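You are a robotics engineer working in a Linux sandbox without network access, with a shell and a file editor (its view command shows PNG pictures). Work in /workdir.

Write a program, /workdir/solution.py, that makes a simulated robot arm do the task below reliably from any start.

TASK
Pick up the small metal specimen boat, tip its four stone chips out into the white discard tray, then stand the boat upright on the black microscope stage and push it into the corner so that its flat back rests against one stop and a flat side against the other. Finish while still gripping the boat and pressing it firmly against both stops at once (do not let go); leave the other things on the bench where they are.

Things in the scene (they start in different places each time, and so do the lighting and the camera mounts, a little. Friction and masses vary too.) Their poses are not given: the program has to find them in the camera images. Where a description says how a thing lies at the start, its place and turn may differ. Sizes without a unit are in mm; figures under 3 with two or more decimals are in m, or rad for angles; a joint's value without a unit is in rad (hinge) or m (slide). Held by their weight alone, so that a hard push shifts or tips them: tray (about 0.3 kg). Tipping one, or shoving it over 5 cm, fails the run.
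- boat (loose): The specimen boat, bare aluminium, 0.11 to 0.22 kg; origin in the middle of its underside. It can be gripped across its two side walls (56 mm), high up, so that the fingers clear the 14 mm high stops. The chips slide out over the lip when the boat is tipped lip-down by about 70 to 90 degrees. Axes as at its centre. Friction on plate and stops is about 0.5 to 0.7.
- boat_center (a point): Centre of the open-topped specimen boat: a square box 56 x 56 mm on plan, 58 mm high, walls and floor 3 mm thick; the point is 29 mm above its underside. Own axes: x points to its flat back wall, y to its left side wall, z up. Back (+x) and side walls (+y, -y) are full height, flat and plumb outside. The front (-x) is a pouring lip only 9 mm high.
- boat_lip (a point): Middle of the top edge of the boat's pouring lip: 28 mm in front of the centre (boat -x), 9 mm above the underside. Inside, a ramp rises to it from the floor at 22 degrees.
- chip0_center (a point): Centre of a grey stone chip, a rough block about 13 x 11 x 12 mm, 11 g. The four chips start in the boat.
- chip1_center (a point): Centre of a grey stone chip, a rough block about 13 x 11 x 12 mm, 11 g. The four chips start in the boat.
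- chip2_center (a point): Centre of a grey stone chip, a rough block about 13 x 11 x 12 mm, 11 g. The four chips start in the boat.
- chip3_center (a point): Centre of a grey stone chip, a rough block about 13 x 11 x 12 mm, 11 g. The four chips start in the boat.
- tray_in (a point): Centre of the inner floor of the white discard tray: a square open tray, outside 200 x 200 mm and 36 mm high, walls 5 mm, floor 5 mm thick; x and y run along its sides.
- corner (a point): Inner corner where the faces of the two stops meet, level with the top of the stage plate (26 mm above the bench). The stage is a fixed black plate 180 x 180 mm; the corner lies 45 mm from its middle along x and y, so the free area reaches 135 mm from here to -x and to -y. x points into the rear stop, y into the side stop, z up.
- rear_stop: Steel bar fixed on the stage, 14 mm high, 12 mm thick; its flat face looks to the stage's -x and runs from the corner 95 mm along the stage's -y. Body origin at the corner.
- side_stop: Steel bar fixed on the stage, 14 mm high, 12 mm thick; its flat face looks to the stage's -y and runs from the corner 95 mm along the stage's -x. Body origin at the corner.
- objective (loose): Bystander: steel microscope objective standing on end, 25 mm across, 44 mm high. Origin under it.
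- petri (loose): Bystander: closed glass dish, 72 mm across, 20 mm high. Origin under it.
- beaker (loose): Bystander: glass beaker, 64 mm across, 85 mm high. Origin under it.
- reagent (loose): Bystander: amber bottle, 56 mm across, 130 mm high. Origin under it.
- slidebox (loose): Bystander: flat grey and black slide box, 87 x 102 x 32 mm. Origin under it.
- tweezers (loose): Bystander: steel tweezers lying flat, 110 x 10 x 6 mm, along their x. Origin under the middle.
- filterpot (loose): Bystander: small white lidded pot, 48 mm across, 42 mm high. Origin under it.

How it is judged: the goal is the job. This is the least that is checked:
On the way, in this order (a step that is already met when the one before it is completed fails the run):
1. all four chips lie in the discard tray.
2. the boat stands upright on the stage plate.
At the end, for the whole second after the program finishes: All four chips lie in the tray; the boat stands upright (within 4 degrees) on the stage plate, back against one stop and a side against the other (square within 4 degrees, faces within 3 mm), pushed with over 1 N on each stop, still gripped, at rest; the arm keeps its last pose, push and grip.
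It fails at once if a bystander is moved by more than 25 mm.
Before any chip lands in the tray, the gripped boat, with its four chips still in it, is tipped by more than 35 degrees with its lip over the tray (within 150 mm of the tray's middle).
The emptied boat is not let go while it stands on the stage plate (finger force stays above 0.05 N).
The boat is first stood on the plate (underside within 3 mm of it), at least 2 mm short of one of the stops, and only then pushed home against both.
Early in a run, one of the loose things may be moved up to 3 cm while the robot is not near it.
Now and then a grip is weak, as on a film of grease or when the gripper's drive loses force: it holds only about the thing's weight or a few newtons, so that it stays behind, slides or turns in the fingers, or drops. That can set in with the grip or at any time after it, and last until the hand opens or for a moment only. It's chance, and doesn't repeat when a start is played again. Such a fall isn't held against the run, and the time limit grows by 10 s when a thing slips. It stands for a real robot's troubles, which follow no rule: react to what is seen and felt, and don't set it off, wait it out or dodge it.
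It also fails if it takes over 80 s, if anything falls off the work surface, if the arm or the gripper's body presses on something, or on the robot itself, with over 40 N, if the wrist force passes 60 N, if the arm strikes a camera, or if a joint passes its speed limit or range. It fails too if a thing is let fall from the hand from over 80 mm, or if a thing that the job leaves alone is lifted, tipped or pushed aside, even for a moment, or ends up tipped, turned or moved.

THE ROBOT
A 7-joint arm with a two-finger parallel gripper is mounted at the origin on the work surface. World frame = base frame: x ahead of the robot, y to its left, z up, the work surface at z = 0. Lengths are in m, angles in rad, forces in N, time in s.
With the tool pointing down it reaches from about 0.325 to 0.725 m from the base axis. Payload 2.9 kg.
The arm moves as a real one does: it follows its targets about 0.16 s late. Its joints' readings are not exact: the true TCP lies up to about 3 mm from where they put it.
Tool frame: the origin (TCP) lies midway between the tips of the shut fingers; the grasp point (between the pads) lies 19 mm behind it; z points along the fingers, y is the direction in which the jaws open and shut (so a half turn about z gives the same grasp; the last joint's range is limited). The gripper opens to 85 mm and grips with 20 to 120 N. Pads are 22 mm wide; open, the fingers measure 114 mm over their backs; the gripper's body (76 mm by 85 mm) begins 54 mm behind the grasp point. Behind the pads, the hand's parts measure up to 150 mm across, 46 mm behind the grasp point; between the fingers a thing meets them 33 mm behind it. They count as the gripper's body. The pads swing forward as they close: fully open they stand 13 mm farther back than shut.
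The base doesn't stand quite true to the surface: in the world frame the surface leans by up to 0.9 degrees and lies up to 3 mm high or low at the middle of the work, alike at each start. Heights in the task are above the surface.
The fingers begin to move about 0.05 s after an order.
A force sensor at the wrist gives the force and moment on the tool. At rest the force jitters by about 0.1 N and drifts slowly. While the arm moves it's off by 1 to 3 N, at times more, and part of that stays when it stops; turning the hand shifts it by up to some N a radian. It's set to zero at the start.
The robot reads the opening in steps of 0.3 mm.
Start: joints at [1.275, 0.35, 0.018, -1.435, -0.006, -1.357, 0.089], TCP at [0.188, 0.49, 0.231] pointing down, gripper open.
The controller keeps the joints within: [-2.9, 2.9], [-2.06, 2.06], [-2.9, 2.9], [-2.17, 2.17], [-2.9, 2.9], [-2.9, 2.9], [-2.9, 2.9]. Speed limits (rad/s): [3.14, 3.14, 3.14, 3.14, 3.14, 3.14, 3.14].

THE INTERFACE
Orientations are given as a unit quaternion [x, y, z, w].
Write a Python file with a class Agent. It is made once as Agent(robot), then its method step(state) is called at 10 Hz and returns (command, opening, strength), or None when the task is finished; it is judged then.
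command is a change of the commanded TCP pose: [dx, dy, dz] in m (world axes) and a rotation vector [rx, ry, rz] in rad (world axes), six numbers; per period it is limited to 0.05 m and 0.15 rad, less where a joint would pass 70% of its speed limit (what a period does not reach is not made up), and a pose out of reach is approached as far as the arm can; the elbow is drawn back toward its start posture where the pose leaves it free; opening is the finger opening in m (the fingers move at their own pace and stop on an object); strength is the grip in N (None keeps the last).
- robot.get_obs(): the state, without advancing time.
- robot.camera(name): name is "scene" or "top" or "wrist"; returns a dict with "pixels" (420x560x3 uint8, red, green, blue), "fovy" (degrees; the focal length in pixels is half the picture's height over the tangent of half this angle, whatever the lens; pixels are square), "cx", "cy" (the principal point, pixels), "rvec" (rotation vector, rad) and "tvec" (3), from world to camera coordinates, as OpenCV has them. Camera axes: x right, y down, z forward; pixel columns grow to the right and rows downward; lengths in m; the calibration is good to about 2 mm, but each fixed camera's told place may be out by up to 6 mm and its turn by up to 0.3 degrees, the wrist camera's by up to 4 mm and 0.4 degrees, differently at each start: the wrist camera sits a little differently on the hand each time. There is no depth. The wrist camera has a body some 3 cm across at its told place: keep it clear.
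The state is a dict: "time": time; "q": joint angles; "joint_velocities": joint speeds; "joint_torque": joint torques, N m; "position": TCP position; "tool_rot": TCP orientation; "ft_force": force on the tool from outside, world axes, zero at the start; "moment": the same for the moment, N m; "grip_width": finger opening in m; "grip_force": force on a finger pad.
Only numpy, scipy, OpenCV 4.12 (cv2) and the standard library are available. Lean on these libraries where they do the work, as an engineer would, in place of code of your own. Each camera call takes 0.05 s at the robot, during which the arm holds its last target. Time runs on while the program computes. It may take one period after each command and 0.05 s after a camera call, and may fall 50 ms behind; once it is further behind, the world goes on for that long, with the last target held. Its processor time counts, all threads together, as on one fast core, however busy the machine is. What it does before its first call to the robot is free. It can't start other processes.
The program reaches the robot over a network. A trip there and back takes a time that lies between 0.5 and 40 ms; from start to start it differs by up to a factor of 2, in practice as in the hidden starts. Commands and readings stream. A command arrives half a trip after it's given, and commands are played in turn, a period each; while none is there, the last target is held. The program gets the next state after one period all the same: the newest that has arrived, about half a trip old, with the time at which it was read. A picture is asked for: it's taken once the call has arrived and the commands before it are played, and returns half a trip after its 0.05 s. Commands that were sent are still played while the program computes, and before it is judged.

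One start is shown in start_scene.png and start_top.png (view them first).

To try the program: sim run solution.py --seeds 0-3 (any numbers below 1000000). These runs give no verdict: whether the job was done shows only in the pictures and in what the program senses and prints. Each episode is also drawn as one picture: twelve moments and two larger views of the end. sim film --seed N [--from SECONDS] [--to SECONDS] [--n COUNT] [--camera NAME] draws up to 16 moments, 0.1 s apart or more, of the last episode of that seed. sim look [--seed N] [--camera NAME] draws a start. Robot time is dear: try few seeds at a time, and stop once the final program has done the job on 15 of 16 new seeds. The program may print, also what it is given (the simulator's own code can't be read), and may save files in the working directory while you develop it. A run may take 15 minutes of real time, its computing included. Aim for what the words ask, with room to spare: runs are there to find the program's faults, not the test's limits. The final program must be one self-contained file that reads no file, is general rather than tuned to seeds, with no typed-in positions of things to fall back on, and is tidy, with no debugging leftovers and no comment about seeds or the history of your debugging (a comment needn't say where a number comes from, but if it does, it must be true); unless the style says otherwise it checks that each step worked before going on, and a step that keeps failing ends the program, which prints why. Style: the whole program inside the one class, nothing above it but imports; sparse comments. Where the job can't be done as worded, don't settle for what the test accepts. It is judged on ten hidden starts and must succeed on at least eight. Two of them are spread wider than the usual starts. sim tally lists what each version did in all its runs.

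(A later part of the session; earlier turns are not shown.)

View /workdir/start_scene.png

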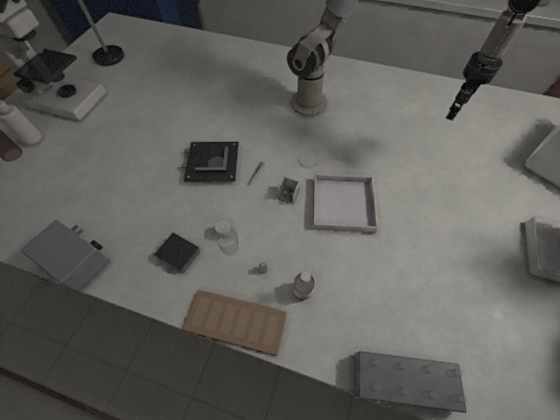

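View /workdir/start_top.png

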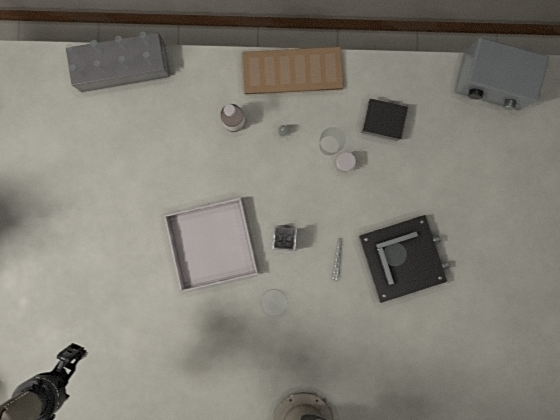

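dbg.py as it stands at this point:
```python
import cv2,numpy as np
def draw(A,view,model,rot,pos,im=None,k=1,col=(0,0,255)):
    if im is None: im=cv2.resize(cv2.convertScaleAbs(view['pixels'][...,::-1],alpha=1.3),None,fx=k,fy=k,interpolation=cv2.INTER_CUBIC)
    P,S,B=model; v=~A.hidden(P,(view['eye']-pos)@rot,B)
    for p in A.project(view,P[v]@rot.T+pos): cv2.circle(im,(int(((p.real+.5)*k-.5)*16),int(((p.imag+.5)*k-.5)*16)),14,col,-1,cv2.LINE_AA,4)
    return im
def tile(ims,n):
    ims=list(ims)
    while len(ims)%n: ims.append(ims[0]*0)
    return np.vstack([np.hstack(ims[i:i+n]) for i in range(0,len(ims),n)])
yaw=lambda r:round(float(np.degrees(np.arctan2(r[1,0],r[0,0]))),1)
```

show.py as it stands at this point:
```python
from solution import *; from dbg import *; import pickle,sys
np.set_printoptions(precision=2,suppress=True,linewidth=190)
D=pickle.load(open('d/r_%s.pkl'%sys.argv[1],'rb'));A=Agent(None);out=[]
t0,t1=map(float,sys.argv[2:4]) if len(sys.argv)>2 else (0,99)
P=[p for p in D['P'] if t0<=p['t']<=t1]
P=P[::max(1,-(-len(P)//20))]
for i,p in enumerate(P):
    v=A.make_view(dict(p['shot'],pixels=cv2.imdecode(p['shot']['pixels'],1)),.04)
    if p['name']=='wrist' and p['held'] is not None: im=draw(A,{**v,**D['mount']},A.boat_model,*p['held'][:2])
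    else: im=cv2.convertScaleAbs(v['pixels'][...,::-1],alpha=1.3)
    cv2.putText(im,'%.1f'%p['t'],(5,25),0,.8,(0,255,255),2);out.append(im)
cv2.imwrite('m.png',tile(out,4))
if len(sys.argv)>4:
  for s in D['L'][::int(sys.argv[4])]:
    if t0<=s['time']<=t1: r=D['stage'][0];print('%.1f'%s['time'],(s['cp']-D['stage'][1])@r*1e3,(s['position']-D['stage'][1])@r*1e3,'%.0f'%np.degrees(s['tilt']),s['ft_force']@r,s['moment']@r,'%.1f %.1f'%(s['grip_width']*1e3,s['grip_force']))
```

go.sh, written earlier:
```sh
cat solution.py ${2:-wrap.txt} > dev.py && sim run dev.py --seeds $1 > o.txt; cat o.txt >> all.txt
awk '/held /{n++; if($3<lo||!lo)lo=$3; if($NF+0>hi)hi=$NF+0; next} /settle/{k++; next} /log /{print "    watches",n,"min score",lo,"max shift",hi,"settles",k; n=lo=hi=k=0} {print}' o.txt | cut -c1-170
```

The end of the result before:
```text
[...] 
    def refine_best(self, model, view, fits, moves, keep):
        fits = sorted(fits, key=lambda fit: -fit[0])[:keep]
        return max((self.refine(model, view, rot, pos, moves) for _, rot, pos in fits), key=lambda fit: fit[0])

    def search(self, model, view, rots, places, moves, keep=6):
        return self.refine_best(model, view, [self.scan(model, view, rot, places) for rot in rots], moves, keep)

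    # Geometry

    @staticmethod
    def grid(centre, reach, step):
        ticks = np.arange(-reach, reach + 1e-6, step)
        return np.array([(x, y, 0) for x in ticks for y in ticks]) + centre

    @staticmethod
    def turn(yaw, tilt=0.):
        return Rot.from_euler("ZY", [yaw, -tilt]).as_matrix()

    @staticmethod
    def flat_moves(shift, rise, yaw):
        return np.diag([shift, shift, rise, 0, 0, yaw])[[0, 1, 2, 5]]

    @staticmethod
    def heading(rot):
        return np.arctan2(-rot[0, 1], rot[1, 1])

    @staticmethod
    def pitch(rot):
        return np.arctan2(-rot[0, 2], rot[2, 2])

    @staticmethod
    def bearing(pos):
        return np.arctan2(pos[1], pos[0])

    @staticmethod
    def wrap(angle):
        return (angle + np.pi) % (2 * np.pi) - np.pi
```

```bash
cd /workdir; sim run solution.py --seeds 100-107 | tee f1.txt; cat > ends.py <<'E'
from dbg import *; import sys,re
out=[]
for n,f in re.findall(r'seed (\d+) drawn, picture: (\S+)',open(sys.argv[1]).read()):
    im=cv2.imread(f)[675:];a=im[60:400,60:540];b=cv2.resize(im[60:360,680:1160],(544,340))
    im=np.hstack([a,b]);cv2.putText(im,n,(5,25),0,.8,(0,255,255),2);out.append(im)
cv2.imwrite('m.png',tile(out,2))
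E
python3 ends.py f1.txt
```

View /workdir/m.png

```text
seed 100: stopped at 80.00 s: out of time (80.0 s, 1.38 s of it while the program computed)
  peaks (forces smoothed over 0.04 s; joint_speed as a share of its limit): {'wrist_N': 22.22, 'joint_speed': 0.42}
  printed:
    Slip at 44.5 s: the push against the stops does not build up.
    Slip at 76.8 s: the push against the stops does not build up.
seed 101: ran (34.54 s, 1.23 s of it while the program computed)
  peaks (forces smoothed over 0.04 s; joint_speed as a share of its limit): {'wrist_N': 12.52, 'joint_speed': 0.45}
  printed:
    Seated at 33.1 s: gaps -0.7 and -0.0 mm, 1.0 deg out of square, pushing 7.0 and 6.8 N, 3.8 N down.
seed 102: ran (32.97 s, 1.09 s of it while the program computed)
  peaks (forces smoothed over 0.04 s; joint_speed as a share of its limit): {'wrist_N': 15.27, 'joint_speed': 0.36}
  printed:
    Seated at 31.5 s: gaps -0.5 and -0.7 mm, 0.7 deg out of square, pushing 7.7 and 6.5 N, 5.3 N down.
seed 103: ran (43.38 s, 1.36 s of it while the program computed)
  peaks (forces smoothed over 0.04 s; joint_speed as a share of its limit): {'wrist_N': 13.15, 'joint_speed': 0.46}
  printed:
    Slip at 11.0 s: the grip has lost its force.
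    Seated at 41.9 s: gaps -0.7 and -0.1 mm, 0.5 deg out of square, pushing 7.0 and 7.2 N, 5.9 N down.
seed 104: ran (35.23 s, 1.16 s of it while the program computed)
  peaks (forces smoothed over 0.04 s; joint_speed as a share of its limit): {'wrist_N': 10.98, 'joint_speed': 0.43}
  printed:
    Seated at 33.8 s: gaps 0.0 and -0.4 mm, 0.6 deg out of square, pushing 7.4 and 6.3 N, 4.7 N down.
seed 105: ran (35.26 s, 1.37 s of it while the program computed)
  peaks (forces smoothed over 0.04 s; joint_speed as a share of its limit): {'wrist_N': 23.95, 'joint_speed': 0.42}
  printed:
    Seated at 33.8 s: gaps -0.3 and 0.2 mm, 0.4 deg out of square, pushing 7.5 and 7.0 N, 5.0 N down.
seed 106: ran (42.26 s, 1.27 s of it while the program computed)
  peaks (forces smoothed over 0.04 s; joint_speed as a share of its limit): {'wrist_N': 16.38, 'joint_speed': 0.36}
  printed:
    Seated at 40.8 s: gaps -0.2 and 0.5 mm, 1.3 deg out of square, pushing 8.9 and 7.6 N, 3.7 N down.
seed 107: ran (36.13 s, 1.41 s of it while the program computed)
  peaks (forces smoothed over 0.04 s; joint_speed as a share of its limit): {'wrist_N': 11.44, 'joint_speed': 0.38}
  printed:
    Seated at 34.7 s: gaps 0.1 and -0.3 mm, 0.7 deg out of square, pushing 7.7 and 7.2 N, 6.1 N down.
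seed 100 drawn, picture: /workdir/pics/film_35_100.png
seed 101 drawn, picture: /workdir/pics/film_35_101.png
seed 102 drawn, picture: /workdir/pics/film_35_102.png
seed 103 drawn, picture: /workdir/pics/film_35_103.png
seed 104 drawn, picture: /workdir/pics/film_35_104.png
seed 105 drawn, picture: /workdir/pics/film_35_105.png
seed 106 drawn, picture: /workdir/pics/film_35_106.png
seed 107 drawn, picture: /workdir/pics/film_35_107.png
8 run
```

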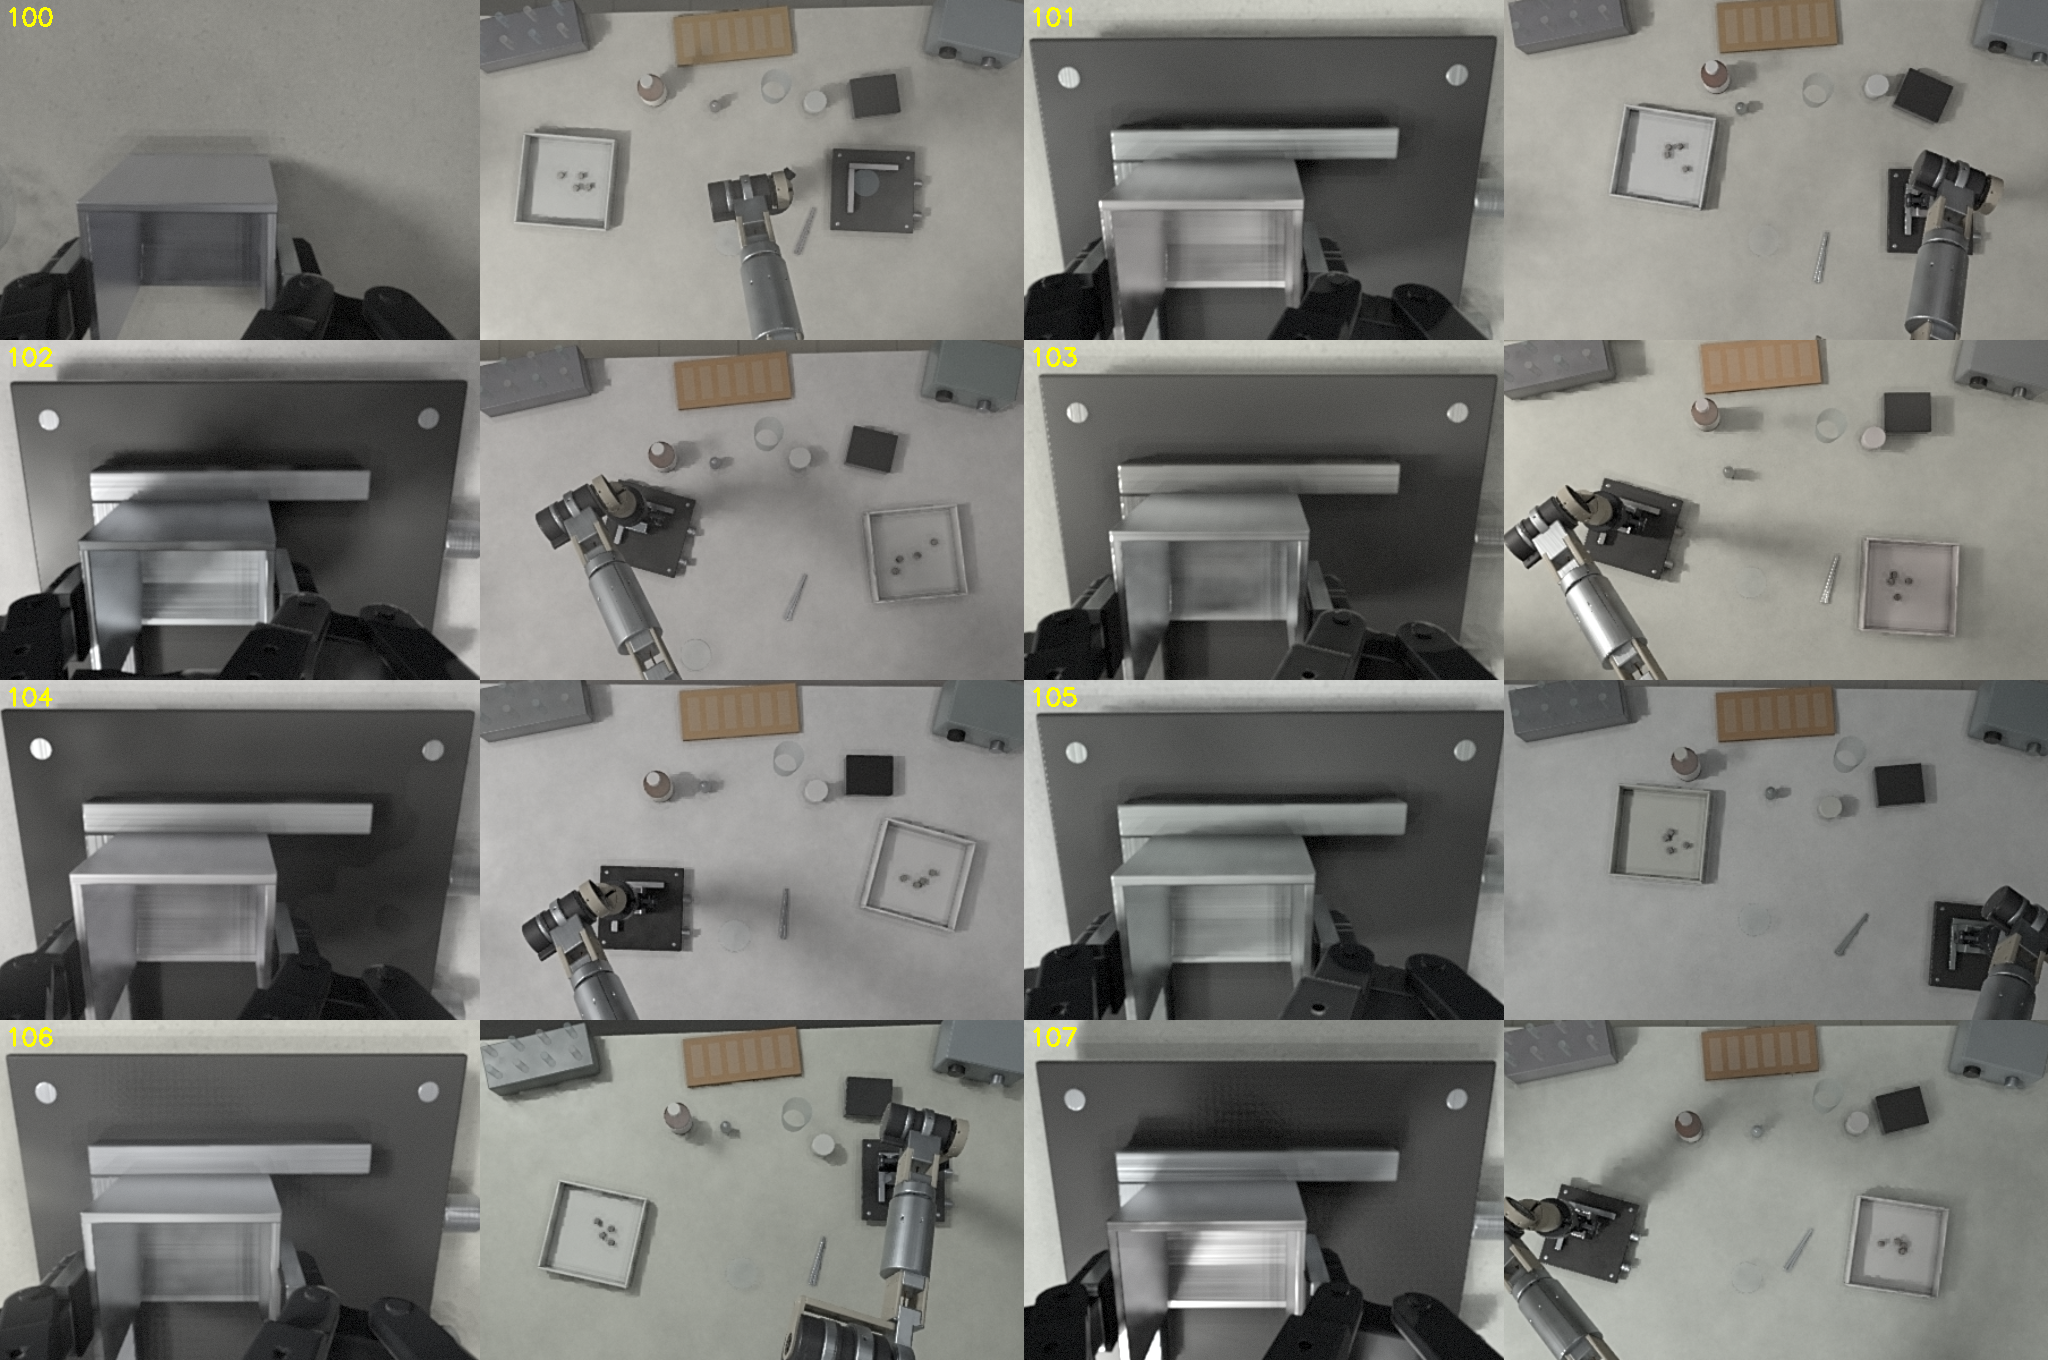

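```bash
cd /workdir; cat wrap.txt > w5.txt; cat >> w5.txt <<'E'
Logged = Agent
class Agent(Logged):
    def press(s,rot,zero,plate,wanted):
        print('press',s.state['time'],zero@rot,plate-s.stage[1][2],wanted)
        try: yield from super().press(rot,zero,plate,wanted)
        except s.Slip as e: raise s.Failure(str(e))
E
sh go.sh 100 w5.txt | grep -v -e wide -e drawn; k=$(grep log o.txt | awk '{print $2}'); python3 show.py $k 26 46 2; grep held o.txt | tail -24
```

```text
seed 100: ran (38.55 s, 1.14 s of it while the program computed)
  peaks (forces smoothed over 0.04 s; joint_speed as a share of its limit): {'wrist_N': 19.27, 'joint_speed': 0.42}
  printed:
    first 0.58
    votes 3.2 0.58 0.12 [ 0.5361 -0.0145  0.0264] 47 [0. 0. 1.]
    votes 5.4 0.6 0.24 [ 0.5369 -0.0163  0.0269] 47 [0. 0. 1.]
    tray 0.43 [16. 26.  0.] -0.8
    chips [523 220 196] [ 15 228 182  15] [2. 1. 1.]
    stage 0.85 [2.5 8.1 1. ]
    press 28.6917 [-0.32733233  0.40994529 -1.12118099] 0.02402673949248402 4.2
    press 36.3667 [-0.32733233  0.40994529 -1.12118099] 0.02402673949248402 7.0
    stage 0.6 [-1.3 -0.1 -0.2]
    Seated at 37.1 s: gaps 0.6 and -0.6 mm, 1.2 deg out of square, pushing 6.9 and 7.7 N, 8.4 N down.
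    watches 45 min score 0.45 max shift 2 settles 5
    log 598_213
1 run
26.0 [-33.3  -27.45  30.82] [-33.2  -27.38  32.78] -0 [-0.42  0.34 -1.05] [ 0.01  0.01 -0.  ] 54.6 109.0
26.2 [-33.3  -27.45  30.82] [-32.27 -24.94  31.09] -0 [-0.54  0.45 -0.89] [ 0.03  0.01 -0.01] 54.6 109.0
26.5 [-33.3  -27.45  30.82] [-33.24 -26.55  29.53] -0 [-0.28  0.25 -1.1 ] [ 0.01  0.   -0.01] 54.6 109.0
26.7 [-33.3  -27.45  30.12] [-33.68 -26.63  28.36] -0 [-0.42  0.41 -1.12] [ 0.01  0.02 -0.02] 54.6 109.0
26.9 [-33.3  -27.45  28.72] [-33.1  -26.85  29.76] -0 [-0.41  0.37 -0.81] [-0.01  0.02  0.  ] 54.6 109.0
27.2 [-33.3  -27.45  27.32] [-32.8  -26.81  29.48] -0 [-0.37  0.35 -0.96] [-0.    0.02  0.  ] 54.6 109.0
27.4 [-33.3  -27.45  25.92] [-32.8  -26.85  28.33] -0 [-0.52  0.55 -0.81] [ 0.01  0.02 -0.02] 54.6 109.0
27.6 [-33.3  -27.45  24.52] [-32.79 -26.85  27.  ] -0 [-0.56  0.56 -0.73] [ 0.01  0.01 -0.  ] 54.6 109.0
27.8 [-33.3  -27.45  23.12] [-32.68 -26.85  25.69] -0 [-0.55  0.38 -0.51] [ 0.01  0.03 -0.  ] 54.6 109.0
28.0 [-33.3  -27.45  21.72] [-32.64 -26.87  24.57] -0 [-0.32  0.18 -0.57] [0.   0.02 0.  ] 54.6 109.0
28.2 [-33.3  -27.45  24.03] [-32.39 -27.16  24.03] -0 [-1.    0.51  4.78] [ 0.19 -0.01  0.02] 54.6 109.7
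28.5 [-33.3  -27.45  24.03] [-32.4  -27.07  24.09] -0 [-0.85  0.35  3.03] [0.1  0.04 0.01] 54.6 109.9
28.7 [-32.72 -26.89  24.03] [-32.48 -26.95  24.09] -0 [-0.66  0.12  1.88] [ 0.05 -0.01 -0.01] 54.6 109.7
28.9 [-31.52 -25.8   23.95] [-32.45 -26.68  24.16] -0 [-0.36 -0.1   1.1 ] [-0.02  0.01 -0.01] 54.6 109.5
29.2 [-30.37 -24.72  23.92] [-32.07 -25.49  24.17] -0 [-0.6  -0.05  1.95] [-0.04  0.01 -0.02] 54.6 109.5
29.4 [-29.25 -23.7   24.04] [-31.59 -24.47  24.13] -0 [-0.85 -0.27  3.43] [-0.08 -0.01 -0.  ] 54.6 109.5
29.6 [-28.08 -22.54  23.83] [-30.12 -22.35  24.26] -0 [-0.47  0.56 -1.34] [0.03 0.01 0.  ] 54.6 109.3
29.8 [-26.86 -21.41  23.09] [-27.75 -21.84  25.6 ] -0 [-0.35  0.03 -1.03] [ 0.02  0.01 -0.02] 54.6 109.2
30.0 [-25.67 -20.23  22.29] [-26.39 -21.05  26.2 ] -0 [-0.57  0.42 -0.86] [-0.    0.07  0.01] 54.6 109.2
30.2 [-24.85 -19.05  21.94] [-26.33 -20.06  24.14] -0 [-2.83  0.5   1.99] [0.03 0.37 0.01] 54.6 109.2
30.5 [-24.83 -17.85  22.52] [-26.24 -19.98  24.15] -0 [-7.72  0.78  7.79] [ 0.28  1.3  -0.02] 54.6 110.2
30.7 [-24.81 -16.65  23.11] [-26.25 -19.97  24.18] -0 [-7.79  0.85  7.86] [0.26 1.32 0.06] 54.6 110.3
30.9 [-24.79 -15.45  23.72] [-26.26 -19.93  24.21] -0 [-7.62  0.72  7.9 ] [0.26 1.3  0.1 ] 54.6 110.3
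31.1 [-24.77 -14.25  24.33] [-26.28 -19.86  24.23] -0 [-7.62  0.69  8.02] [0.24 1.31 0.12] 54.6 110.3
31.3 [-24.75 -13.05  24.94] [-26.31 -19.83  24.26] -0 [-7.55  0.41  8.1 ] [0.23 1.27 0.14] 54.6 110.3
31.5 [-24.73 -11.85  25.52] [-26.34 -19.77  24.26] -0 [-7.53  0.52  7.93] [0.23 1.26 0.15] 54.6 110.3
31.8 [-24.71 -10.73  25.97] [-26.33 -19.69  24.36] -0 [-7.03 -0.01  5.34] [0.08 1.24 0.12] 54.6 110.2
32.0 [-24.69  -9.81  25.98] [-26.39 -19.58  24.44] -0 [-5.35 -1.12  2.94] [-0.2   0.98  0.08] 54.6 109.8
32.2 [-24.33  -9.18  24.03] [-26.44 -19.34  24.54] -0 [-2.7  -2.13 -0.63] [-0.46  0.4   0.07] 54.6 109.2
32.5 [-23.68  -9.19  23.4 ] [-26.35 -19.07  25.21] -0 [-3.03 -6.58  0.49] [-1.31  0.58  0.22] 54.6 108.9
32.7 [-23.38  -9.2   22.9 ] [-26.31 -19.09  25.16] -0 [-4.3  -6.53  0.67] [-1.34  0.86  0.21] 54.6 108.9
32.9 [-23.33  -9.2   22.4 ] [-26.25 -19.04  25.18] -0 [-5.12 -6.8   0.67] [-1.41  1.01  0.23] 54.6 109.0
33.1 [-23.33  -9.2   21.93] [-26.24 -19.06  25.14] -0 [-5.99 -7.16  0.76] [-1.47  1.17  0.22] 54.6 109.0
33.3 [-23.33  -9.2   21.5 ] [-26.2  -19.    25.08] -0 [-6.71 -7.41  1.35] [-1.49  1.29  0.26] 54.6 109.1
33.5 [-23.33  -9.2   21.2 ] [-26.2  -19.01  24.82] -0 [-6.76 -7.46  1.52] [-1.55  1.3   0.26] 54.6 109.1
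33.8 [-23.33  -9.2   21.  ] [-26.18 -18.97  24.73] -0 [-7.31 -7.64  2.75] [-1.56  1.37  0.24] 54.6 109.3
34.0 [-23.34  -9.8   20.8 ] [-26.2  -18.97  24.71] -0 [-7.6  -7.85  3.51] [-1.59  1.42  0.23] 54.6 109.4
34.2 [-23.34  -9.8   20.61] [-26.19 -18.97  24.69] -0 [-8.09 -7.39  4.12] [-1.45  1.5   0.25] 54.6 109.5
34.5 [-23.34  -9.8   20.44] [-26.21 -19.02  24.64] -0 [-8.54 -7.25  4.9 ] [-1.43  1.58  0.26] 54.6 109.6
34.7 [-23.64  -9.79  20.27] [-26.19 -18.98  24.64] -0 [-9.13 -6.79  5.36] [-1.32  1.69  0.22] 54.6 109.7
34.9 [-23.94  -9.79  20.13] [-26.21 -18.99  24.57] -0 [-8.92 -6.66  7.78] [-1.25  1.57  0.21] 54.6 110.2
35.1 [-24.54  -9.78  20.01] [-26.26 -19.03  24.52] -0 [-9.02 -6.42 10.8 ] [-1.14  1.58  0.21] 54.6 110.6
35.3 [-25.14  -9.77  20.36] [-26.32 -19.03  24.4 ] -0 [-9.31 -5.93 15.41] [-0.96  1.54  0.23] 54.6 111.1
35.5 [-25.44  -9.76  21.16] [-26.35 -19.03  24.36] -0 [-7.97 -6.22 14.16] [-1.04  1.32  0.21] 54.6 111.3
35.8 [-25.44  -9.76  21.96] [-26.36 -19.    24.41] -0 [-6.12 -6.94 10.79] [-1.25  1.01  0.2 ] 54.6 110.9
36.0 [-25.44  -9.76  22.58] [-26.37 -19.02  24.42] -0 [-5.88 -7.34  8.23] [-1.38  0.94  0.23] 54.6 110.4
36.2 [-25.44  -9.76  22.77] [-26.33 -19.    24.45] -0 [-5.73 -7.62  6.36] [-1.46  0.92  0.23] 54.6 110.0
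36.5 [-24.83  -9.77  22.68] [-26.36 -19.04  24.47] -0 [-5.65 -7.21  5.87] [-1.4   0.95  0.21] 54.6 109.9
36.7 [-24.4   -9.78  22.58] [-26.35 -19.    24.48] -0 [-6.37 -7.4   6.34] [-1.45  1.08  0.21] 54.6 109.9
36.9 [-24.1   -9.79  22.48] [-26.33 -18.97  24.47] -0 [-6.97 -7.52  6.61] [-1.45  1.16  0.2 ] 54.6 109.9
37.1 [-24.    -9.79  22.44] [-26.31 -19.    24.5 ] -0 [-7.3  -7.15  7.24] [-1.38  1.24  0.22] 54.6 109.9
    held 22.8 0.52 0.1 [-1.3  0.3  5.7] 1.4
    held 23.5 0.51 -0.1 [-1.3  0.3  5.5] 1.5
    held 24.1 0.54 0.2 [-1.3  0.3  6.3] 0.8
    held 24.8 0.52 0.2 [-1.4  0.3  6.2] 0.9
    held 24.8 0.52 0.2 [-1.4  0.3  6.2] 0.9
    held 25.6 0.54 0.3 [-1.4  0.3  6.2] 0.9
    held 26.2 0.57 0.1 [-1.6  0.3  6.1] 1.1
    held 26.9 0.57 0.2 [-1.5  0.3  6.2] 1.0
    held 27.6 0.58 0.2 [-1.5  0.3  6.1] 1.0
    held 28.2 0.54 -0.1 [-1.5  0.3  6.6] 1.1
    held 28.9 0.56 0.0 [-1.6  0.3  6.1] 1.0
    held 29.6 0.56 0.2 [-1.5  0.3  6.2] 1.0
    held 30.2 0.51 0.1 [-1.6  0.3  6.1] 0.9
    held 30.9 0.50 0.1 [-1.4  0.3  6.5] 0.8
    held 31.5 0.52 0.2 [-1.5  0.3  6.3] 0.9
    held 32.2 0.52 0.1 [-1.5  0.3  6.1] 1.0
    held 32.9 0.51 -0.4 [-1.9  0.3  6. ] 1.4
    held 33.5 0.50 -0.3 [-1.7  0.3  6.3] 1.2
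    held 34.2 0.50 -0.4 [-2.   0.3  5.9] 1.5
    held 34.9 0.50 -0.4 [-1.8  0.3  6.4] 1.5
    held 35.5 0.53 -0.4 [-1.8  0.3  6.3] 1.4
    held 36.2 0.51 0.2 [-1.5  0.3  6.2] 0.9
    held 36.9 0.52 0.1 [-1.6  0.3  6.1] 1.0
    held 37.1 0.54 -0.4 [-1.8  0.3  6.4] 1.3
```

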